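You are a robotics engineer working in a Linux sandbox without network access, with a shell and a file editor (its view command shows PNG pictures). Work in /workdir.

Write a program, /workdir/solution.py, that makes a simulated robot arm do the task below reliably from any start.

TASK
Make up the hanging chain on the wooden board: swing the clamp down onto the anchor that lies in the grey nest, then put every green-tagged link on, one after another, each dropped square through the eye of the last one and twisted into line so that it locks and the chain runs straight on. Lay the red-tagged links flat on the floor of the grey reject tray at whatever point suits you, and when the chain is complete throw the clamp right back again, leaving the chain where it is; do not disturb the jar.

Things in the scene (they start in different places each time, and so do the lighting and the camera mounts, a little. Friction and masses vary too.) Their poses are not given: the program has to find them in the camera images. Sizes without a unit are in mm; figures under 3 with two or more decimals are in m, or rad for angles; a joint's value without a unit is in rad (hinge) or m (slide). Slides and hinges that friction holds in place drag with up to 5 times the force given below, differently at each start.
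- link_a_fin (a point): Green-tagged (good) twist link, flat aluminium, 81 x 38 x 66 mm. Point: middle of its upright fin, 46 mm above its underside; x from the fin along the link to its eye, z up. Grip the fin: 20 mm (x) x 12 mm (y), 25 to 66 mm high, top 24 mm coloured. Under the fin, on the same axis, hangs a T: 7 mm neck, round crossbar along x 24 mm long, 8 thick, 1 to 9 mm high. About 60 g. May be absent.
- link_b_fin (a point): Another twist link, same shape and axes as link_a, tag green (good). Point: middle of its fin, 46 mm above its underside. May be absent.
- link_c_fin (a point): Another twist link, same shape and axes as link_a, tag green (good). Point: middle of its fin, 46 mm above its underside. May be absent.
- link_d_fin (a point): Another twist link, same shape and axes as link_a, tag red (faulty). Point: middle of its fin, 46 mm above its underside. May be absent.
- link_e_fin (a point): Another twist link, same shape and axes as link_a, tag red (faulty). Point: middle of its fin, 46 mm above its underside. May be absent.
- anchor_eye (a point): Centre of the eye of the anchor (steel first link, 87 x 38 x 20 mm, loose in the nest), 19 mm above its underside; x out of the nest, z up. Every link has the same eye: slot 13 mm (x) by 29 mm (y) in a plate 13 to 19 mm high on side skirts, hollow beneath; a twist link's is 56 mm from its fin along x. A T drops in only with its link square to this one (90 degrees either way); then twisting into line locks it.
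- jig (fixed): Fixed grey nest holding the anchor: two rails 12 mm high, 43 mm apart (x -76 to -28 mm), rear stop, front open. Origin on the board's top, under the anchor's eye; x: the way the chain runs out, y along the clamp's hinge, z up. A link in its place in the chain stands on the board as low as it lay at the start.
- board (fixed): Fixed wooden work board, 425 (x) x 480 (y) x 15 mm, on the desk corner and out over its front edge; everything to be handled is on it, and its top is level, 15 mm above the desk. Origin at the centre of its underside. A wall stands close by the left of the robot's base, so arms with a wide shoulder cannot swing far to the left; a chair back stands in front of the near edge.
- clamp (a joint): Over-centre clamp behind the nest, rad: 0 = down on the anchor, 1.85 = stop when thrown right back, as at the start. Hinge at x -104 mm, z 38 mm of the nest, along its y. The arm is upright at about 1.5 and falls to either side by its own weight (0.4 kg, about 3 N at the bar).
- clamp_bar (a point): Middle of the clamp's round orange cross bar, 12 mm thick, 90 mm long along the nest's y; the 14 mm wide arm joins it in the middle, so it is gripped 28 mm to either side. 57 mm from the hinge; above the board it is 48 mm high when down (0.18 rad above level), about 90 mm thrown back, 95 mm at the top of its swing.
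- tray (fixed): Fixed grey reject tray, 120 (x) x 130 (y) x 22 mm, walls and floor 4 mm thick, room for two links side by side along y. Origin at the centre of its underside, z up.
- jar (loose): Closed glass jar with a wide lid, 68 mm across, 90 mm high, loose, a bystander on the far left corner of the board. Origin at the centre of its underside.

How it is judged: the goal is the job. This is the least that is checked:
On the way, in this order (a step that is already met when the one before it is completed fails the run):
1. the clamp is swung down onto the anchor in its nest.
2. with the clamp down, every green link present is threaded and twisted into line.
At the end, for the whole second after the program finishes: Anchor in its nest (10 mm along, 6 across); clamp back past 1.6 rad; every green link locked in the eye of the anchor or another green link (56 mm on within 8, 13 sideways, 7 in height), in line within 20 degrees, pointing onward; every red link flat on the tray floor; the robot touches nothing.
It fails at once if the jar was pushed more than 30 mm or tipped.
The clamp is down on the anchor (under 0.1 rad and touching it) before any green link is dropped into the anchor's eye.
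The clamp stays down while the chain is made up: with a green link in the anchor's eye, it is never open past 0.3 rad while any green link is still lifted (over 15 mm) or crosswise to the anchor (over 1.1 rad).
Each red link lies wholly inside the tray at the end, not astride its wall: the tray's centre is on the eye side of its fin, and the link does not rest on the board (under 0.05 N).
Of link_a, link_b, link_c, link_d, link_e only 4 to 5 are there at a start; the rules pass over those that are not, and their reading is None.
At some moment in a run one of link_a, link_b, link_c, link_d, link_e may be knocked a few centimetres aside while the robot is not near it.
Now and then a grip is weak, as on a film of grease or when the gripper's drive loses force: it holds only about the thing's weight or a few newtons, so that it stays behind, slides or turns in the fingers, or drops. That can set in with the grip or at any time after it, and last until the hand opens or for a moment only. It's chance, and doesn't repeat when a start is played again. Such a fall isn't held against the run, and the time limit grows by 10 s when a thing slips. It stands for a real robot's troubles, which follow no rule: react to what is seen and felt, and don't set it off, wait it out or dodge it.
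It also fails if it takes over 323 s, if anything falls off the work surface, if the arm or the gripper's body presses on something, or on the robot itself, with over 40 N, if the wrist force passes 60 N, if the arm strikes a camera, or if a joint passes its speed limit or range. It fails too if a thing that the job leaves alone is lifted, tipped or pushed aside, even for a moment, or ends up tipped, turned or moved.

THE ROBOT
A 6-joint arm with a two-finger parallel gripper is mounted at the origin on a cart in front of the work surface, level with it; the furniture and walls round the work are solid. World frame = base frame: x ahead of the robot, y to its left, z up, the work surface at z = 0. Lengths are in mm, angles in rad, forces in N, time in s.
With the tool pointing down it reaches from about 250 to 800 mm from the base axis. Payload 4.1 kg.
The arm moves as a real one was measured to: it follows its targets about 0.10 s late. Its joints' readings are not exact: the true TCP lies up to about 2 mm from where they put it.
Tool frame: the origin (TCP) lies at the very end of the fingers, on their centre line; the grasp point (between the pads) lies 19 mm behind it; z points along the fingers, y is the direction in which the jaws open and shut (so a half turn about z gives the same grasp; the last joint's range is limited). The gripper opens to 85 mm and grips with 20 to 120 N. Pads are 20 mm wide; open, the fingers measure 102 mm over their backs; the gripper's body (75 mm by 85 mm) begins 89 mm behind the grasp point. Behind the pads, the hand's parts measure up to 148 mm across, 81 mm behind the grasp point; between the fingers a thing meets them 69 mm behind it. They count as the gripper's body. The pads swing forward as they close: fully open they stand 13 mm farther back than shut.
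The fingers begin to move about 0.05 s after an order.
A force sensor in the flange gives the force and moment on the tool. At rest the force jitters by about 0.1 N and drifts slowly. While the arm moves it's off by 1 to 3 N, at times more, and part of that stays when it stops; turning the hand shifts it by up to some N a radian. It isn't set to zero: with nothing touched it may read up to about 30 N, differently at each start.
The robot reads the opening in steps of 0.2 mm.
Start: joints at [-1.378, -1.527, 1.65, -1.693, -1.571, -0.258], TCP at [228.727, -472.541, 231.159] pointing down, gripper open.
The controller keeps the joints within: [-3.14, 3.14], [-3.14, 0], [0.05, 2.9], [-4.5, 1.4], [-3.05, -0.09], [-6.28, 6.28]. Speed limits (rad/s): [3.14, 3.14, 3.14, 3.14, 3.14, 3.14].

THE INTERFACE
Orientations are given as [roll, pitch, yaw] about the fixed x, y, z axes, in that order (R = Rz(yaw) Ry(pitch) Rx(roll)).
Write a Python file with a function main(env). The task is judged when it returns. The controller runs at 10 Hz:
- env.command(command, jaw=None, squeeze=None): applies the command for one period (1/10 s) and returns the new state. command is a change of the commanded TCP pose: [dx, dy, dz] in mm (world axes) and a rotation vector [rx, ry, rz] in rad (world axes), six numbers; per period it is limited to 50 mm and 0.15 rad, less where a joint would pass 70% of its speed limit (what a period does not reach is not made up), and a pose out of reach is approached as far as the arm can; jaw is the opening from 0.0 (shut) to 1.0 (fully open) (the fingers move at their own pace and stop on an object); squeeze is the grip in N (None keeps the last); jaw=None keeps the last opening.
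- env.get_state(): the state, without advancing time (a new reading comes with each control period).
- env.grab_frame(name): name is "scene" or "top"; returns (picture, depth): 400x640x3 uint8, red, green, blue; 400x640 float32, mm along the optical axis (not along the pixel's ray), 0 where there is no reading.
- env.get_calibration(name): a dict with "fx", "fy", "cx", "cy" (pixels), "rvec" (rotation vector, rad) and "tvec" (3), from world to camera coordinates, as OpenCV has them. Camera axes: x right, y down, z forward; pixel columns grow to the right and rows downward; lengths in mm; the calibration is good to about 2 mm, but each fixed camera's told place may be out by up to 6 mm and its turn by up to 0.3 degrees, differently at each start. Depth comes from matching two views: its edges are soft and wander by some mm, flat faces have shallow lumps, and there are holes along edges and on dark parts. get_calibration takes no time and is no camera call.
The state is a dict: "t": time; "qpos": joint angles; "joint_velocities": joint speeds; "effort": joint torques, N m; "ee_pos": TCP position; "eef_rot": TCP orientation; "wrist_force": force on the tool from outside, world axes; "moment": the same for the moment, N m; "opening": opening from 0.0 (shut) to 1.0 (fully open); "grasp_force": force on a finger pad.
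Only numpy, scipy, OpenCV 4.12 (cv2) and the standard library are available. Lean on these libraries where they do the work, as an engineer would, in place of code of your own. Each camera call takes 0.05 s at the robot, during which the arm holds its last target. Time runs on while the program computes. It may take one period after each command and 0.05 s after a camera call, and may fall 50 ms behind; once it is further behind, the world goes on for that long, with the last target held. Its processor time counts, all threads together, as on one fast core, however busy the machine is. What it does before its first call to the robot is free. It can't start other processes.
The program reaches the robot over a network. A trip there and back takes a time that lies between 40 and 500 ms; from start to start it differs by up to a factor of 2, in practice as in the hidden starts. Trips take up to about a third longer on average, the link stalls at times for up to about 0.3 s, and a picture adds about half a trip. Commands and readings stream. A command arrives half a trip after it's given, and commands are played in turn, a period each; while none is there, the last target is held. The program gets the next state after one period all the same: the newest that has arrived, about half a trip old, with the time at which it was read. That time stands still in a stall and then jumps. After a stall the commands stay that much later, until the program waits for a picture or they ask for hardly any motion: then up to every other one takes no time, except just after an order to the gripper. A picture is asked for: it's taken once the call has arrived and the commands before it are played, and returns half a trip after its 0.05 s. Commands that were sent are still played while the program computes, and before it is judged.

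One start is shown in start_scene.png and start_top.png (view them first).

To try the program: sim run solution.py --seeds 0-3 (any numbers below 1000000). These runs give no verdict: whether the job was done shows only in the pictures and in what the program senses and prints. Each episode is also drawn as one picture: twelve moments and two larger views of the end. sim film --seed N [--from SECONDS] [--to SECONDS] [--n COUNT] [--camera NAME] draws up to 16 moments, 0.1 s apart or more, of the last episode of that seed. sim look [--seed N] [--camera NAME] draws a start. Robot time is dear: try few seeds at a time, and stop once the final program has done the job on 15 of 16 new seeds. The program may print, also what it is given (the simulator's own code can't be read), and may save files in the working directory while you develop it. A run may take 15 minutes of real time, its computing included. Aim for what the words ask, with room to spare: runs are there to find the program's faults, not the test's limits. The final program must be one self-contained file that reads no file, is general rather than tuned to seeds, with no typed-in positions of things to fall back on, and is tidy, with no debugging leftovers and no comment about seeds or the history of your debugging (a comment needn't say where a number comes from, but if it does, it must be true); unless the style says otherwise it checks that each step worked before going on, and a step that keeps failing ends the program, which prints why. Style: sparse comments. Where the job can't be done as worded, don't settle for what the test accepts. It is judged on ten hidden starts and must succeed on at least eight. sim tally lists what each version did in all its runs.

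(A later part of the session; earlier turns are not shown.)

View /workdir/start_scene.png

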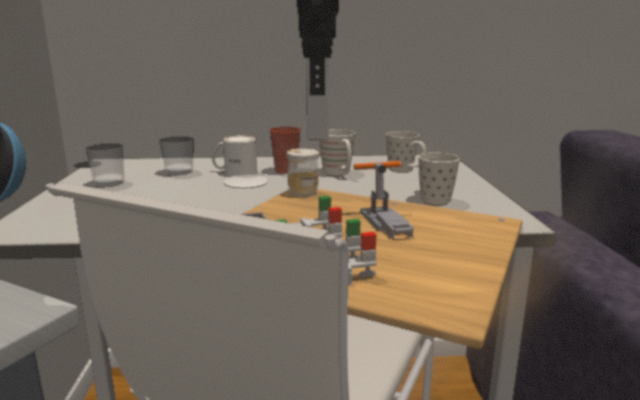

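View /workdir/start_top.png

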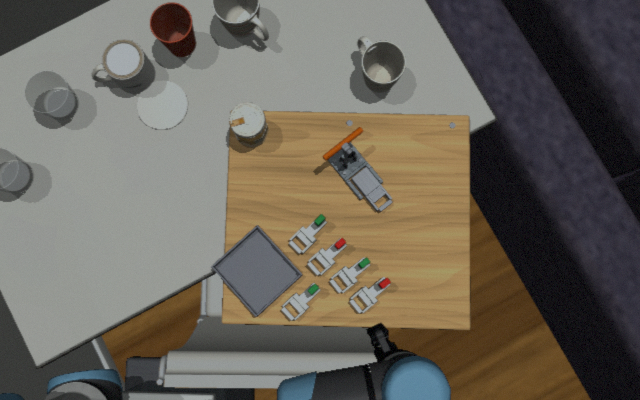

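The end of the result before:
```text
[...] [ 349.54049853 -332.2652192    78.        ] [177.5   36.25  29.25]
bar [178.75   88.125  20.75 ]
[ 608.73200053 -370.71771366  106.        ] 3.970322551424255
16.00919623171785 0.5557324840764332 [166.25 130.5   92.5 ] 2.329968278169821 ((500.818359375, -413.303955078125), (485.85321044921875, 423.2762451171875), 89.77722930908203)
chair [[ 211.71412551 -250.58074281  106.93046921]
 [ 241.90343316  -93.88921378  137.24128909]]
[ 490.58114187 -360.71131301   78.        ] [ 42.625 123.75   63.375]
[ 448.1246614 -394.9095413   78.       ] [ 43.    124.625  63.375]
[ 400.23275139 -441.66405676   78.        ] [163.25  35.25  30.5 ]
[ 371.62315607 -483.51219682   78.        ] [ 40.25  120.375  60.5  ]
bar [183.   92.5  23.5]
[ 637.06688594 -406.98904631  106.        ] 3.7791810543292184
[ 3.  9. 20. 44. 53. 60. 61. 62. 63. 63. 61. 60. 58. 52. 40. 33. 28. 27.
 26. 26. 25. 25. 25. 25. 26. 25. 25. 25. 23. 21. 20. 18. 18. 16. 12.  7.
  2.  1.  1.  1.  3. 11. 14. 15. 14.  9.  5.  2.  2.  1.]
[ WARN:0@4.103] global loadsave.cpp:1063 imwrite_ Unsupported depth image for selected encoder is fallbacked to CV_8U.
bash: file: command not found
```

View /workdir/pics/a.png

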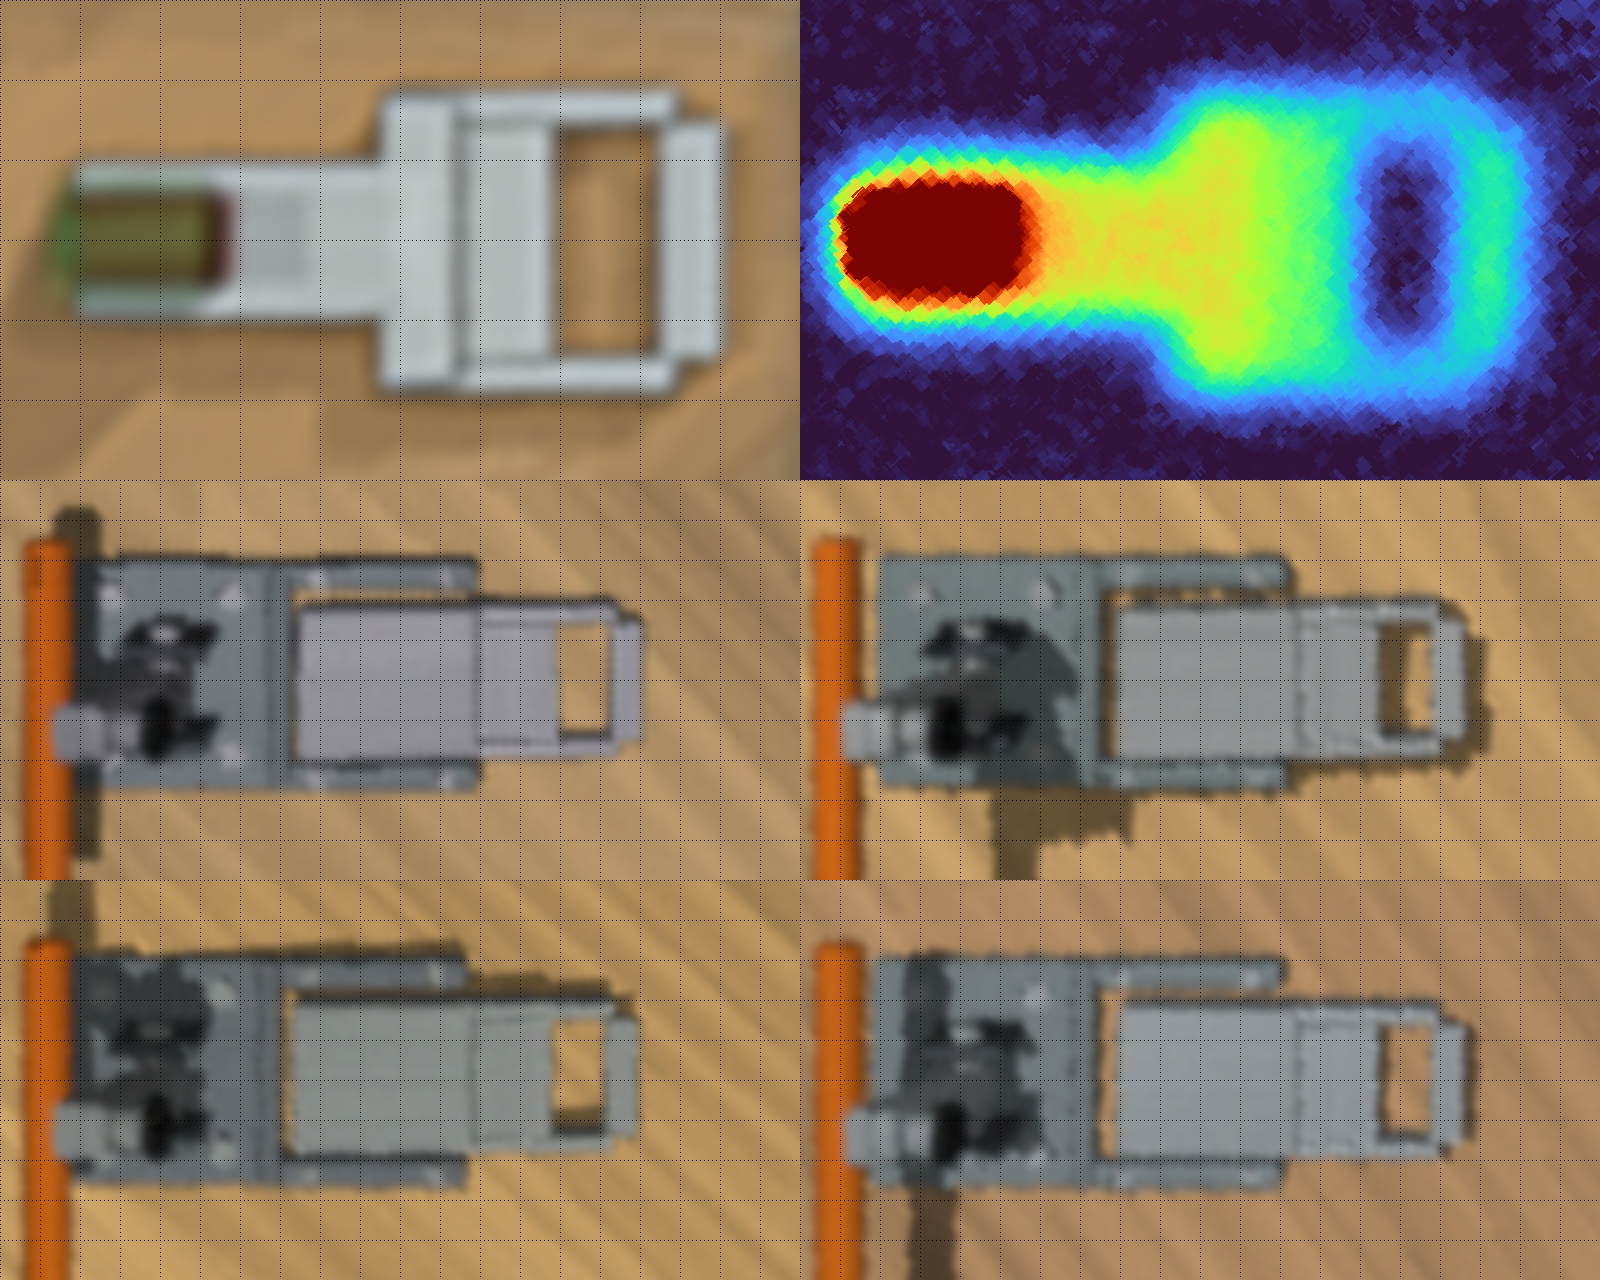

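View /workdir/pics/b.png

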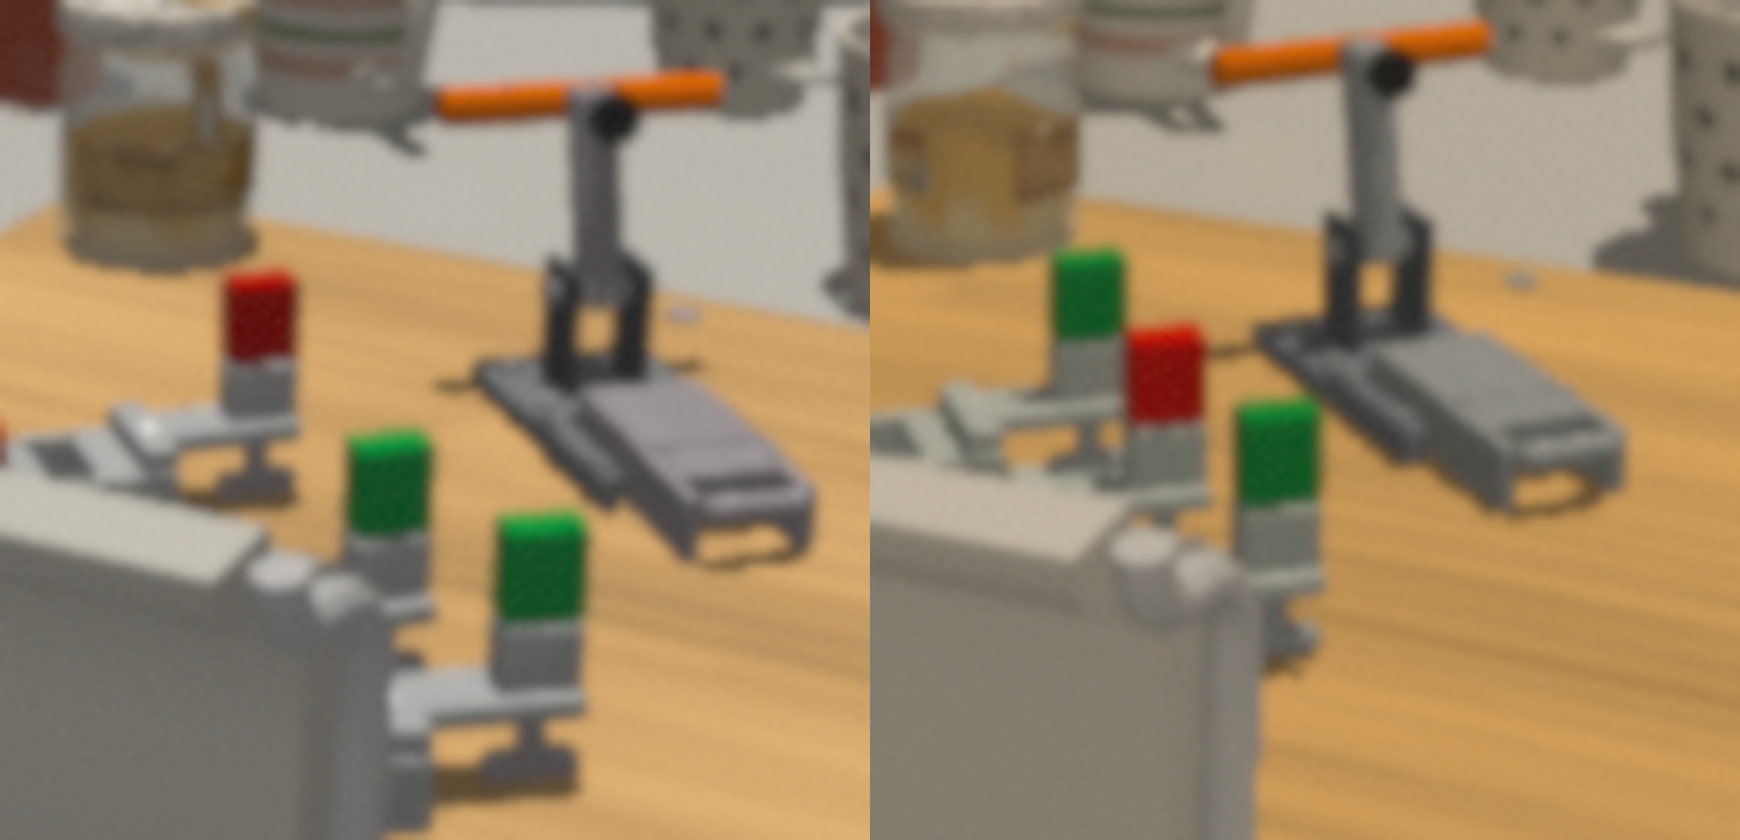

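```bash
cd /workdir; cat > p1.py <<'E'
"""Make up the twist-link chain. Lengths in mm, angles in rad, forces in N."""
from dataclasses import dataclass

import cv2
import numpy as np
from scipy import ndimage, optimize
from scipy.spatial.transform import Rotation

BOARD_Z = 15.0
UP = np.array([0.0, 0.0, 1.0])
PITCH = 56.0
TAG_CENTRE = np.array([0.0, 0.0, 54.0])
HINGE_Z, BAR_RADIUS, BAR_DOWN, BAR_BACK = 38.0, 57.0, 0.18, 0.18 + 1.85
TRAY_FLOOR = 4.0
JAW_SPAN = 85.0


# Shapes are lists of boxes: x0, x1, y0, y1, z0, z1, coloured.
def eye_boxes(x):
    return [(x - 28, x - 6.5, -14.5, 14.5, 13, 19, 0), (x + 6.5, x + 14.5, -15, 15, 13, 19, 0),
            (x - 28, x + 8.5, 14.5, 19, 0, 19, 0), (x - 28, x + 8.5, -19, -14.5, 0, 19, 0)]


ANCHOR = np.array(eye_boxes(0) + [(-72, -27, -19, 19, 0, 20, 0)], np.float32)
LINK = np.array(eye_boxes(PITCH) + [
    (28, 36.5, -19, 19, 13, 25, 0), (-11, 28, -10, 10, 21, 25, 0), (-10, 10, -6, 6, 25, 42, 0),
    (-3.5, 3.5, -3.5, 3.5, 9, 21, 0), (-12, 12, -4, 4, 1, 9, 0), (-10, 10, -6, 6, 42, 66, 1)],
    np.float32)


class Failure(Exception):
    pass


def wrap(angle, period=2 * np.pi):
    return (angle + period / 2) % period - period / 2


def turn(axis, angle):
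    return Rotation.from_euler(axis, angle)


@dataclass
class Pose:
    pos: np.ndarray
    rot: Rotation

    @staticmethod
    def flat(x, y, z, yaw=0.0):
        return Pose(np.array([x, y, z], float), turn("z", yaw))

    @property
    def yaw(self):
        axis = self.rot.apply([1, 0, 0])
        return np.arctan2(axis[1], axis[0])

    def point(self, local):
        return self.pos + self.rot.apply(local)

    def __mul__(self, other):
        return Pose(self.point(other.pos), self.rot * other.rot)

    def inv(self):
        return Pose(-self.rot.inv().apply(self.pos), self.rot.inv())

    def raised(self, dz):
        return Pose(self.pos + dz * UP, self.rot)

    def at_height(self, z):
        return self.raised(z - self.pos[2])


def blobs(mask, least):
    """Connected parts of a mask, largest first."""
    labels, _ = ndimage.label(mask, np.ones((3, 3)))
    sizes = np.bincount(labels.ravel())[1:]
    return [labels == i + 1 for i in np.argsort(-sizes) if sizes[i] >= least]


class View:
    """Averaged frames of one camera; shift corrects the camera's told place."""

    def __init__(self, env, name, shift, frames=1):
        shots = [env.grab_frame(name) for _ in range(frames)]
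        self.cal = env.get_calibration(name)
        self.axes = cv2.Rodrigues(np.asarray(self.cal["rvec"], float))[0]
        self.origin = shift - self.axes.T @ np.ravel(self.cal["tvec"])
        self.rgb = np.mean([s[0] for s in shots], axis=0, dtype=np.float32)
        depths = np.array([s[1] for s in shots])
        count = (depths > 0).sum(0)
        self.valid = count > 0
        self.depth = depths.sum(0) / np.maximum(count, 1)
        self.rays = self.ray(*np.indices(count.shape))

    def ray(self, row, col):
        c = self.cal
        x, y = (col - c["cx"]) / c["fx"], (row - c["cy"]) / c["fy"]
        return np.stack([x, y, np.ones_like(x)], -1) @ self.axes

    def pixel(self, points):
        c, p = self.cal, (points - self.origin) @ self.axes.T
        return p[..., 1::-1] / p[..., 2:] * [c["fy"], c["fx"]] + [c["cy"], c["cx"]]

    def on_plane(self, where, z):
        rays = self.rays[where]
        return self.origin + rays * (z - self.origin[2]) / rays[..., 2:]

    def cloud(self, where=...):
        return self.origin + self.rays[where] * self.depth[where][..., None]

    def colour(self, name):
        r, g, b = self.rgb.transpose(2, 0, 1)
        if name == "green":
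            return (g > 1.35 * r) & (g > 1.25 * b) & (g > 30)
        if name == "red":
            return (r > 2 * g) & (g - b < 0.2 * (r - b)) & (r > 40)
        if name == "orange":
            return (r > 1.55 * g) & (r > 3 * b) & (g - b > 0.27 * (r - b)) & (r > 50)
        return (r > 1.3 * b) & (r < 1.55 * g) & (r > 1.05 * g) & (g > 1.12 * b)

    def window(self, shape, pose, margin):
        px = self.pixel(pose.point(corners(shape)))
        lo = np.clip(px.min(0) - margin, 0, np.array(self.valid.shape) - 2).astype(int)
        hi = np.clip(px.max(0) + margin + 1, 2, self.valid.shape).astype(int)
        return slice(lo[0], hi[0]), slice(lo[1], hi[1])

    def cast(self, shape, pose, rays):
        """Depth and face met by each ray: 0-2 the face's axis, 3-5 likewise coloured, -1 none."""
        start = pose.inv().point(self.origin).astype(np.float32)
        slope = 1 / (pose.rot.as_matrix().T @ rays.reshape(-1, 3).T + 1e-9).astype(np.float32)
        depth = np.full(slope.shape[1], np.inf, np.float32)
        face = np.full(slope.shape[1], -1)
        for box in shape:
            a, b = (box[0:6:2] - start)[:, None] * slope, (box[1:6:2] - start)[:, None] * slope
            entry = np.minimum(a, b)
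            near = entry.max(0)
            hit = np.flatnonzero(near < np.minimum(np.maximum(a, b).min(0), depth))
            depth[hit], face[hit] = near[hit], entry[:, hit].argmax(0) + 3 * int(box[6])
        return depth.reshape(rays.shape[:-1]), face.reshape(rays.shape[:-1])


def corners(shape):
    return np.array([(x, y, z) for b in shape for x in b[:2] for y in b[2:4] for z in b[4:6]], float)


class TopView(View):
    """The view from above, its depth levelled on the board and its colours freed of the wood."""

    def __init__(self, env, shift, frames=2):
        super().__init__(env, "top", shift, frames)
        points = self.cloud()
        self.wood = self.colour("wood")
        bare = ndimage.binary_erosion(self.wood & self.valid & (abs(points[..., 2] - BOARD_Z) < 25),
                                      iterations=2)
        if bare.sum() < 2000:
            raise Failure("the board is not in view")
        design = np.dstack([points[..., :2], np.ones(bare.shape)])
        plane = design @ np.linalg.lstsq(design[bare], points[bare][:, 2], rcond=None)[0]
        self.depth += (BOARD_Z - plane) / self.rays[..., 2]
        self.height = np.where(self.valid, points[..., 2] - plane, 0)
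        self.board = cv2.boxPoints(cv2.minAreaRect(np.float32(self.on_plane(bare, BOARD_Z)[:, :2])))
        # Two colour channels in which wood, lit or shaded, is zero: greyness and tag colour.
        wood = np.median(self.rgb[bare], axis=0)
        tag = np.cross(wood, [1, 1, 1])
        basis = np.array([np.cross(tag, wood), tag])
        self.chroma = self.rgb @ (basis / np.linalg.norm(basis, axis=1)[:, None]).T

    def inside_board(self, point):
        return cv2.pointPolygonTest(self.board, (float(point[0]), float(point[1])), True)

    def agreement(self, shape, pose):
        """How well the picture bears out a shape at a pose, from 0 to 1."""
        win = self.window(shape, pose, 3)
        depth, face = self.cast(shape, pose, self.rays[win])
        hit = face >= 0
        core = ndimage.binary_erosion(hit) & self.valid[win]
        rim = ndimage.binary_dilation(hit, iterations=2) & ~hit
        if not core.any():
            return 0.0
        level = np.exp(-((depth - self.depth[win])[core] / 10) ** 2).mean()
        return 0.5 * level + 0.3 * (~self.wood[win])[hit].mean() + 0.2 * self.wood[win][rim].mean()

    def fit(self, shape, pose, from_x=-np.inf, tilting=False):
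        """Refine a pose by matching a rendering to the picture; grey behind from_x is ignored."""
        win = self.window(shape, pose, 5)
        seen = self.chroma[win]
        size = seen.shape[:2]
        fine = np.indices((2 * size[0], 2 * size[1])) / 2 - 0.25
        rays = self.ray(fine[0] + win[0].start, fine[1] + win[1].start)
        near = ndimage.binary_dilation(self.cast(shape, pose, self.rays[win])[1] >= 0, iterations=3)
        ahead = pose.inv().point(self.on_plane(win, pose.pos[2] + 19).reshape(-1, 3))[:, 0] > from_x
        used = [near & ahead.reshape(size), near]
        ground = (BOARD_Z - self.origin[2]) / rays[..., 2]
        centre = pose.point(corners(shape).mean(0))

        def moved(x):
            x = np.pad(x, (0, 6 - len(x)))
            spin = Rotation.from_rotvec(x[[4, 5, 2]] / 30)
            return Pose(centre + spin.apply(pose.pos - centre) + x[[0, 1, 3]], spin * pose.rot)

        def soften(image, sigma):
            small = cv2.resize(image.astype(np.float32), size[::-1], interpolation=cv2.INTER_AREA)
            return cv2.GaussianBlur(small, (0, 0), sigma)

        def residual(x):
            depth, face = self.cast(shape, moved(x), rays)
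            cover = np.dstack([soften(face == k, 0.6) for k in range(-1, 6)]).astype(float)
            parts = []
            for channel, mask in enumerate(used):
                a, b = cover[mask], seen[..., channel][mask]
                parts.append(a @ np.linalg.solve(a.T @ a + 0.3 * np.eye(7), a.T @ b) - b)
            if tilting:
                gap = soften(np.minimum(depth, ground), 1.3) - self.depth[win]
                parts.append(2 * gap[near & self.valid[win]])
            return np.concatenate(parts)

        def jacobian(x):
            return np.transpose([residual(x + h) - residual(x - h) for h in 0.5 * np.eye(len(x))])

        return moved(optimize.least_squares(
            residual, np.zeros(6 if tilting else 3), jacobian, loss="soft_l1", f_scale=8,
            x_scale=4, ftol=1e-3, max_nfev=15).x)

    def bar(self, z):
        """Middle and direction of the clamp's bar, taken to lie at height z."""
        orange = self.colour("orange")
        for blob in blobs(ndimage.binary_dilation(orange & (self.height > 25), iterations=5), 500):
            points = self.on_plane(blob & orange, z)
            mean = points.mean(0)
            along = np.linalg.svd(points - mean, full_matrices=False)[2][0]
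            s = (points - mean) @ along
            lo, hi = np.percentile(s, [2, 98])
            if 75 < hi - lo < 100 and self.inside_board(mean) > 0:
                ends = points[s < lo + 20].mean(0), points[s > hi - 20].mean(0)
                return np.mean(ends, axis=0), ends[1] - ends[0]
        raise Failure("the clamp's bar is not in view")

    def hinge(self):
        """Frame of the thrown-back clamp's hinge, x towards the anchor."""
        bar = bar_point(BAR_BACK)
        middle, along = self.bar(BOARD_Z + HINGE_Z + bar[2])
        yaw = np.arctan2(along[1], along[0])
        sides = [Pose.flat(*middle, yaw + s * np.pi / 2) * Pose.flat(*-bar) for s in (1, -1)]
        return max(sides, key=lambda hinge: self.agreement(ANCHOR, nest_of(hinge)))

    def anchor(self, guess):
        pose = self.fit(ANCHOR, self.fit(ANCHOR, guess, -24), -24)
        if self.agreement(ANCHOR, pose) < 0.65:
            raise Failure("the anchor is not seen in its nest")
        return pose

    def tray(self):
        floor = ~self.wood & (abs(ndimage.median_filter(self.height, 3) - TRAY_FLOOR) < 7)
        for blob in blobs(ndimage.binary_opening(floor, iterations=3), 1500):
            points = self.on_plane(blob, BOARD_Z + TRAY_FLOOR)
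            centre, (w, h), degrees = cv2.minAreaRect(np.float32(points[:, :2]))
            if 95 < min(w, h) and max(w, h) < 135 and self.inside_board(centre) > 0:
                return Pose.flat(*centre, BOARD_Z + TRAY_FLOOR, np.radians(degrees + 90 * (w > h)))
        raise Failure("the tray is not in view")

    def tags(self):
        """Colour and middle of the upper face of every tag."""
        found = []
        for colour in ("green", "red"):
            for blob in blobs(self.colour(colour), 20):
                if blob.sum() < 300 and (blob & self.valid).any():
                    top = np.percentile(self.height[blob & self.valid], 85)
                    top = 65.0 if abs(top - 63) < 7 else top
                    point = self.on_plane(blob, BOARD_Z + top).mean(0)
                    if self.inside_board(point) > -50:
                        found.append((colour, point))
        return found

    def standing_link(self, tag, z, yaws):
        guess = max((Pose.flat(*tag[:2], z, yaw) for yaw in yaws),
                    key=lambda pose: self.agreement(LINK, pose))
        return self.fit(LINK, guess, 18)


def bar_point(angle):
    return BAR_RADIUS * np.array([np.cos(angle), 0, np.sin(angle)])


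def nest_of(hinge):
    return hinge * Pose.flat(104, 0, -HINGE_Z)
E
cat > t1.py <<'E'
from p1 import *
import pickle,time
np.set_printoptions(precision=2,suppress=True)
class Env:
    def __init__(s,d):s.d=d;s.i=0
    def grab_frame(s,n):s.i+=1;return s.d[n][s.i%len(s.d[n])]
    def get_calibration(s,n):return s.d[n+'_cal']
if __name__=='__main__':
  for k in range(4):
    t=time.process_time()
    v=TopView(Env(pickle.load(open(f'data/c{k}.pkl','rb'))),np.zeros(3));t1=time.process_time()-t
    h=v.hinge();n=nest_of(h);a=v.anchor(n);r=n.inv()*a;tr=v.tray()
    print('nest',n.pos,n.yaw,'anchor',r.pos,r.yaw,v.agreement(ANCHOR,a),'tray',tr.pos,tr.yaw)
    for c,p in v.tags():
        l=v.standing_link(p,15,np.arange(0,6.28,.15));l6=v.fit(LINK,l,tilting=True);r=l.inv()*l6
        print(c,l.pos,round(l.yaw,3),round(v.agreement(LINK,l),2),l.inv().point(p),r.point([30,0,20]),r.rot.as_rotvec(degrees=True))
    print(t1,time.process_time()-t)
    P=v.cloud(v.valid);
    for y in range(-100,-560,-70):
        m=(abs(P[:,1]-y)<20)&(P[:,0]<290)&(P[:,0]>150)&(P[:,2]>70)&(P[:,2]<220)
        if m.sum()>30 and k==0:print(y,np.percentile(P[m][:,[0,2]],[3,97],axis=0).ravel())
E
OPENBLAS_NUM_THREADS=1 python3 t1.py
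```

```text
nest [ 519.02 -490.74   15.  ] -2.3839281195346205 anchor [-3.48 -0.4   0.  ] -0.003078805804370841 0.8609928882050035 tray [ 395.61 -252.9    19.  ] 2.317176716798676
green [ 371.68 -487.33   15.  ] 2.268 0.86 [ 0.47 -0.46 65.  ] [29.61  0.21 19.16] [ 0.34 -0.24 -0.39]
green [ 397.17 -438.35   15.  ] 2.424 0.84 [ 0.61 -0.47 65.  ] [29.86  0.35 18.28] [-0.87 -1.47 -0.62]
red [ 483.25 -360.39   15.  ] 2.376 0.84 [-0.22 -0.02 65.  ] [29.95 -0.43 19.81] [-0.26  0.41  0.75]
red [ 352.01 -347.18   15.  ] 2.217 0.84 [-0.59 -0.29 65.  ] [30.28 -0.03 18.21] [ 0.45 -0.87  0.04]
0.06986850699999997 0.7402837980000001
-100 [180.85  83.3  236.87 145.35]
-170 [180.33  92.7  239.93 148.46]
-240 [183.29  92.09 239.92 146.38]
-310 [188.55  93.86 239.93 154.72]
-380 [205.71  87.28 241.73 162.8 ]
-450 [215.63  81.98 244.94 152.52]
nest [ 529.24 -481.87   15.  ] -2.482134928927154 anchor [ 2.17 -0.3  -0.  ] -0.022456324390289384 0.8862982402701205 tray [ 394.29 -234.63   19.  ] 0.7051140431227289
green [ 370.27 -477.41   15.  ] 2.347 0.84 [ 0.27  0.27 65.  ] [29.82  0.21 18.62] [-1.96 -0.52 -0.28]
green [ 488.13 -353.06   15.  ] 2.228 0.85 [ 0.11  0.78 65.  ] [29.71 -0.27 18.43] [ 0.32 -0.19  0.88]
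green [ 450.6  -392.24   15.  ] 2.37 0.83 [ 0.61  0.25 65.  ] [30.09 -0.35 18.93] [-0.27  1.17  0.7 ]
red [ 405.01 -436.56   15.  ] 2.356 0.84 [ 0.03  0.32 65.  ] [29.85  0.04 18.4 ] [-0.63  0.34  0.21]
red [ 357.33 -346.44   15.  ] 2.401 0.84 [-0.63  0.48 65.  ] [30.03 -0.07 19.2 ] [-1.12 -0.77  0.06]
0.06321376999999995 0.9372459960000001
nest [ 521.62 -466.26   15.  ] -2.312382362157036 anchor [-4.81 -1.18  0.  ] -0.0012824756193879475 0.8640170716267088 tray [ 391.29 -243.29   19.  ] 2.3923359830297013
green [ 477.9  -346.49   15.  ] 2.293 0.85 [ 0.8   0.07 65.  ] [29.92 -0.53 19.56] [0.72 0.16 0.99]
green [ 400.52 -432.88   15.  ] 2.256 0.87 [ 0.7  0.  65. ] [30.07  0.03 20.67] [-0.02 -0.42 -0.03]
red [ 349.38 -332.32   15.  ] 2.216 0.84 [-0.09  0.07 65.  ] [30.06  0.12 18.97] [ 0.05 -0.68 -0.44]
red [ 433.4 -389.2   15. ] 2.252 0.85 [ 0.46 -0.04 65.  ] [29.88  0.09 18.63] [ 0.01 -1.66 -0.04]
0.04837772699999965 0.7467206119999998
nest [ 533.17 -483.76   15.  ] -2.5073212952169426 anchor [2.01 0.97 0.  ] 0.014960496738480355 0.8683430396627492 tray [ 400.98 -230.21   19.  ] 2.2868511017288617
green [ 371.74 -483.68   15.  ] 2.291 0.87 [ 0.31 -0.06 65.  ] [29.78  0.12 20.21] [-0.54 -0.45 -0.12]
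green [ 490.97 -360.84   15.  ] 2.219 0.85 [ 0.54  0.29 65.  ] [29.86 -0.43 18.38] [ 0.4  -1.4   0.96]
green [ 448.25 -394.7    15.  ] 2.339 0.82 [ 0.37  0.28 65.  ] [29.73  0.08 19.15] [-0.37 -0.36 -0.1 ]
red [ 400.45 -441.29   15.  ] 2.28 0.83 [-0.21  0.11 65.  ] [30.04  0.11 20.49] [-0.05  0.64 -0.18]
0.043608427999999755 0.7170438749999999
```

```bash
cd /workdir; python3 - <<'E'
s=open('p1.py').read()
s=s.replace('''from_x=-np.inf, tilting=False):
        """Refine a pose by matching a rendering to the picture; grey behind from_x is ignored."""''','''span=(-np.inf, np.inf), tilting=False):
        """Refine a pose by matching a rendering to the picture; grey counts within span along x."""''')
s=s.replace('''        ahead = pose.inv().point(self.on_plane(win, pose.pos[2] + 19).reshape(-1, 3))[:, 0] > from_x
        used = [near & ahead.reshape(size), near]''','''        along = pose.inv().point(self.on_plane(win, pose.pos[2] + 19).reshape(-1, 3))[:, 0]
        used = [near & ((along > span[0]) & (along < span[1])).reshape(size), near]''')
a=s.index('    def hinge(self)');b=s.index('        if self.agreement(ANCHOR, pose) <')
s=s[:a]+'''    def nest(self):
        """The nest, found from the bar of the thrown-back clamp and then from its rails."""
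        bar = bar_point(CLAMP_BACK)
        middle, along = self.bar(BOARD_Z + bar[2])
        yaw = np.arctan2(along[1], along[0])
        sides = [Pose.flat(*middle, yaw + s * np.pi / 2) * Pose.flat(*-bar) for s in (1, -1)]
        return self.fit(NEST, max(sides, key=lambda pose: self.agreement(ANCHOR, pose)), (-115, -18))

    def clamp_angle(self, nest):
        seen = self.pixel(self.bar(BOARD_Z + 70)[0])
        return min(np.arange(-0.1, 2.0, 0.005),
                   key=lambda a: np.linalg.norm(self.pixel(nest.point(bar_point(a))) - seen))

    def anchor(self, nest):
        pose = self.fit(ANCHOR, nest, (-24, 30))
        pose = self.fit(ANCHOR, pose, (-24, 30))
'''+s[b:]
s=s.replace("self.fit(LINK, guess, 18)","self.fit(LINK, guess, (18, 90))")
s=s.replace("HINGE_Z, BAR_RADIUS, BAR_DOWN, BAR_BACK = 38.0, 57.0, 0.18, 0.18 + 1.85","HINGE = np.array([-104.0, 0.0, 38.0])\nCLAMP_BACK = 1.85")
s=s.replace("LINK = np.array(eye","""NEST = np.array([(-131, -76, -28.5, 28.5, 0, 6, 0), (-76, -28, 21.5, 28, 0, 12, 0),
                 (-76, -28, -28, -21.5, 0, 12, 0), (-76, -7, -19, 19, 0, 20, 1)], np.float32)
LINK = np.array(eye""")
s=s[:s.index('def bar_point')]+'''def bar_point(angle):
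    """Middle of the clamp's bar in the nest's frame."""
    return HINGE + 57 * np.array([np.cos(angle + 0.18), 0, np.sin(angle + 0.18)])
'''
open('p1.py','w').write(s)
E
cat > p2.py <<'E'


class Arm:
    def __init__(self, env):
        self.env = env
        self.state = env.get_state()
        self.target = self.home = self.pose

    @property
    def pose(self):
        return Pose(np.array(self.state["ee_pos"]), turn("xyz", self.state["eef_rot"]))

    @property
    def force(self):
        return np.array(self.state["wrist_force"])

    @property
    def gap(self):
        return JAW_SPAN * self.state["opening"]

    def step(self, pose=None, **gripper):
        pose = pose or self.target
        self.state = self.env.command(np.concatenate(difference(self.target, pose)), **gripper)
        self.target = pose

    def settle(self):
        calm = 0
        for _ in range(25):
            before = self.state["t"]
            self.step()
            distance, angle = separation(self.pose, self.target)
            still = distance < 0.5 and angle < 0.005 and max(abs(self.state["joint_velocities"])) < 0.01
            calm = calm + (self.state["t"] > before) if still else 0
            if calm == 2:
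                return

    def move(self, goal, speed=200.0, spin=0.85):
        start = self.target
        distance, angle = separation(start, goal)
        count = int(np.ceil(10 * max(distance / speed, angle / spin, np.sqrt(distance) / 15)))
        for i in range(1, count + 1):
            self.step(between(start, goal, (1 - np.cos(np.pi * i / count)) / 2))

    def feel(self, path, limit, lead):
        """Follow poses, never more than lead of them ahead of the readings; False if resisted."""
        self.settle()
        rest, path, sent = self.force, [self.target, *path], 0
        for _ in range(40 + 10 * len(path)):
            here = self.pose
            reached = min(range(max(sent - lead, 0), sent + 1),
                          key=lambda i: np.dot(separation(here, path[i]), [1, 50]))
            if np.linalg.norm(self.force - rest) > limit:
                self.move(path[max(reached - 1, 0)])
                return False
            if reached == len(path) - 1:
                return True
            sent = min(sent + 1, reached + lead, len(path) - 1)
            self.step(path[sent])
        return False

    def creep(self, goal, stride, limit=8.0, lead=5):
        distance, angle = separation(self.target, goal)
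        count = int(np.ceil(max(distance / stride, angle / 0.07, 1)))
        return self.feel([between(self.target, goal, (i + 1) / count) for i in range(count)],
                         limit, lead)

    def open(self, gap, wait=True):
        self.step(jaw=gap / JAW_SPAN)
        for _ in range(30 * wait):
            if abs(self.gap - gap) < 2.5:
                return
            self.step()

    def close(self, squeeze=25.0):
        """Shut the jaws and return the gap at which they stop."""
        gaps = [self.gap]
        self.step(jaw=0.0, squeeze=squeeze)
        for _ in range(35):
            before = self.state["t"]
            self.step()
            if self.state["t"] > before:
                gaps.append(self.gap)
            if gaps[-1] < gaps[0] - 1 and np.ptp(gaps[-3:]) < 0.3:
                break
        return self.gap

    def hand(self, frame):
        """Tool pose pointing down a frame's z, jaws along its y, the wrist nearer to home."""
        options = [Pose(frame.pos, frame.rot * turn(axis, np.pi)) for axis in "xy"]
        return min(options, key=lambda pose: separation(pose, self.home)[1])


def difference(a, b):
    return b.pos - a.pos, (b.rot * a.rot.inv()).as_rotvec()


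def separation(a, b):
    return np.linalg.norm(difference(a, b), axis=1)


def between(a, b, share):
    shift, spin = difference(a, b)
    return Pose(a.pos + share * shift, Rotation.from_rotvec(share * spin) * a.rot)
E
cat > x1.py <<'E'

import pickle
np.set_printoptions(precision=2,suppress=True,linewidth=200)
class Rec:
    def __init__(s,e):s.e=e;s.log=[];s.fr=[];s.tag=''
    def __getattr__(s,n):return getattr(s.e,n)
    def command(s,c,**k):
        r=s.e.command(c,**k);s.log.append((s.tag,c,k,r));return r
    def grab_frame(s,n):
        f=s.e.grab_frame(n);s.fr.append((s.tag,n,f,s.e.get_state()));return f
def main(env):
    env=Rec(env);arm=Arm(env);shift=np.zeros(3)
    def go(p):
        arm.move(arm.target.at_height(max(150,arm.target.pos[2])));arm.move(p.at_height(150));arm.move(p)
    def look():
        arm.move(arm.target.at_height(150));arm.move(arm.home);arm.settle();env.tag='look';return TopView(env,shift)
    def links(v):return [(c,v.standing_link(p,15,np.arange(0,6.28,.15))) for c,p in v.tags()]
    def near(v,p):return min((l for c,l in links(v)),key=lambda l:np.linalg.norm(l.pos[:2]-p[:2]))
    v=TopView(env,shift);n=v.nest();l=near(v,n.pos)
    for yaw in(0,np.pi/2):
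        env.tag='pinch';h=arm.hand(l*Pose.flat(0,0,42,yaw));arm.open(48,False)
        go(h.raised(32)) if yaw==0 else (arm.move(arm.target.raised(32)),arm.move(h.raised(32)))
        print(arm.creep(h,2),arm.close(20),arm.force);p=arm.pose.pos;arm.open(40)
    v=look();l2=near(v,p);shift[:2]+=(p-l2.pos)[:2];print('shift',shift,l2.yaw-l.yaw,arm.state['t'])
    v=TopView(env,shift);n=v.nest();a0=v.clamp_angle(n);print('clamp',a0,n.inv().point(v.bar(105)[0]),(n.inv()*v.anchor(n)).pos)
    def swing(a,b):
        env.tag='clamp';f=lambda x:arm.hand(n*Pose.flat(*(bar_point(x)+[0,-28,-14])))
        arm.open(34,False);go(f(a).raised(28));print(arm.creep(f(a),2),arm.close(20));env.tag='swing'
        print(arm.feel([f(x) for x in np.linspace(a,b,45)[1:]],25,6));arm.settle();env.tag='rel';arm.open(30)
    swing(a0,.03)
    v=look();print(v.clamp_angle(n),arm.state['t']);eye=v.anchor(n);print((n.inv()*eye).pos)
    for l in sorted([l for c,l in links(v) if c=='green'],key=lambda l:np.linalg.norm(l.pos-n.pos)):
        env.tag='pick';h=arm.hand(l*Pose.flat(0,0,33));g=l.inv()*h;arm.open(28,False);go(h.raised(40));print(arm.creep(h,3),arm.close())
        sq=eye*Pose.flat(0,0,0,-np.pi/2)
        env.tag='carry';arm.move(h.raised(75));arm.move((sq*g).raised(75));arm.move((sq*g).raised(31));arm.settle();env.tag='hover';View(env,'top',shift);View(env,'scene',shift)
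        env.tag='insert';ok=arm.creep((sq*g).raised(1.5),.7);print('ins',ok,arm.pose.pos)
        if not ok:break
        env.tag='down';View(env,'top',shift);View(env,'scene',shift)
        env.tag='twist';print(arm.creep((eye*g).raised(1.5),1));env.tag='touch';print(arm.creep((eye*g).raised(-3),.3,8,3),arm.pose.pos);arm.move((eye*g).raised(.3));arm.settle();p=arm.pose.pos;arm.open(26)
        v=look();l2=near(v,p);print('placed',l2.inv().point(p),wrap(l2.yaw-eye.yaw),arm.state['t'],[round(v.agreement(LINK,x),2) for c,x in links(v)]);eye=l2*Pose.flat(56,0,0)
    else:
        swing(0,1.8);v=look();print(v.clamp_angle(n));print([(c,n.inv().point(l.pos),round(wrap(l.yaw-n.yaw),3)) for c,l in links(v)])
    name='data/r%d.pkl'%(abs(env.get_calibration('top')['tvec'][0])*100);print(name)
    pickle.dump(dict(log=env.log,fr=env.fr,shift=shift,top_cal=env.get_calibration('top'),scene_cal=env.get_calibration('scene')),open(name,'wb'))
E
cat p1.py p2.py x1.py > e1.py; time sim run e1.py --seeds 0-1
```

```text
seed 0: stopped at 22.57 s: the force at the wrist passed 60 N (22.57 s, 0.77 s of it while the program computed)
  peaks (forces smoothed over 0.04 s; joint_speed as a share of its limit): {'wrist_N': 60.14, 'joint_speed': 0.55}
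  printed:
    True 10.497599531615926 [ 0.57  5.29 -7.66]
    True 18.618384074941453 [ 7.83  0.48 -4.73]
    shift [-2.97 -1.26  0.  ] 0.003133857825049269 15.9833
    clamp 1.8550000000000018 [-129.38   -0.69   90.  ] [1.67 0.72 0.  ]
seed 1: stopped at 23.45 s: the force at the wrist passed 60 N (23.45 s, 1.02 s of it while the program computed)
  peaks (forces smoothed over 0.04 s; joint_speed as a share of its limit): {'wrist_N': 65.47, 'joint_speed': 0.54}
  printed:
    True 10.29953161592506 [ 1.44 -4.16 -1.33]
    True 18.618384074941453 [ -0.68 -10.47   1.26]
    shift [ 3.33 -6.49  0.  ] 0.0052443143118448 15.925
    clamp 1.8450000000000015 [-128.83   -0.45   90.  ] [-4.42  0.19  0.  ]
    False 0.0
seed 0 drawn, picture: /workdir/pics/film_6_0.png
seed 1 drawn, picture: /workdir/pics/film_6_1.png
2 run

real	0m22.583s
user	0m0.031s
sys	0m0.015s
```

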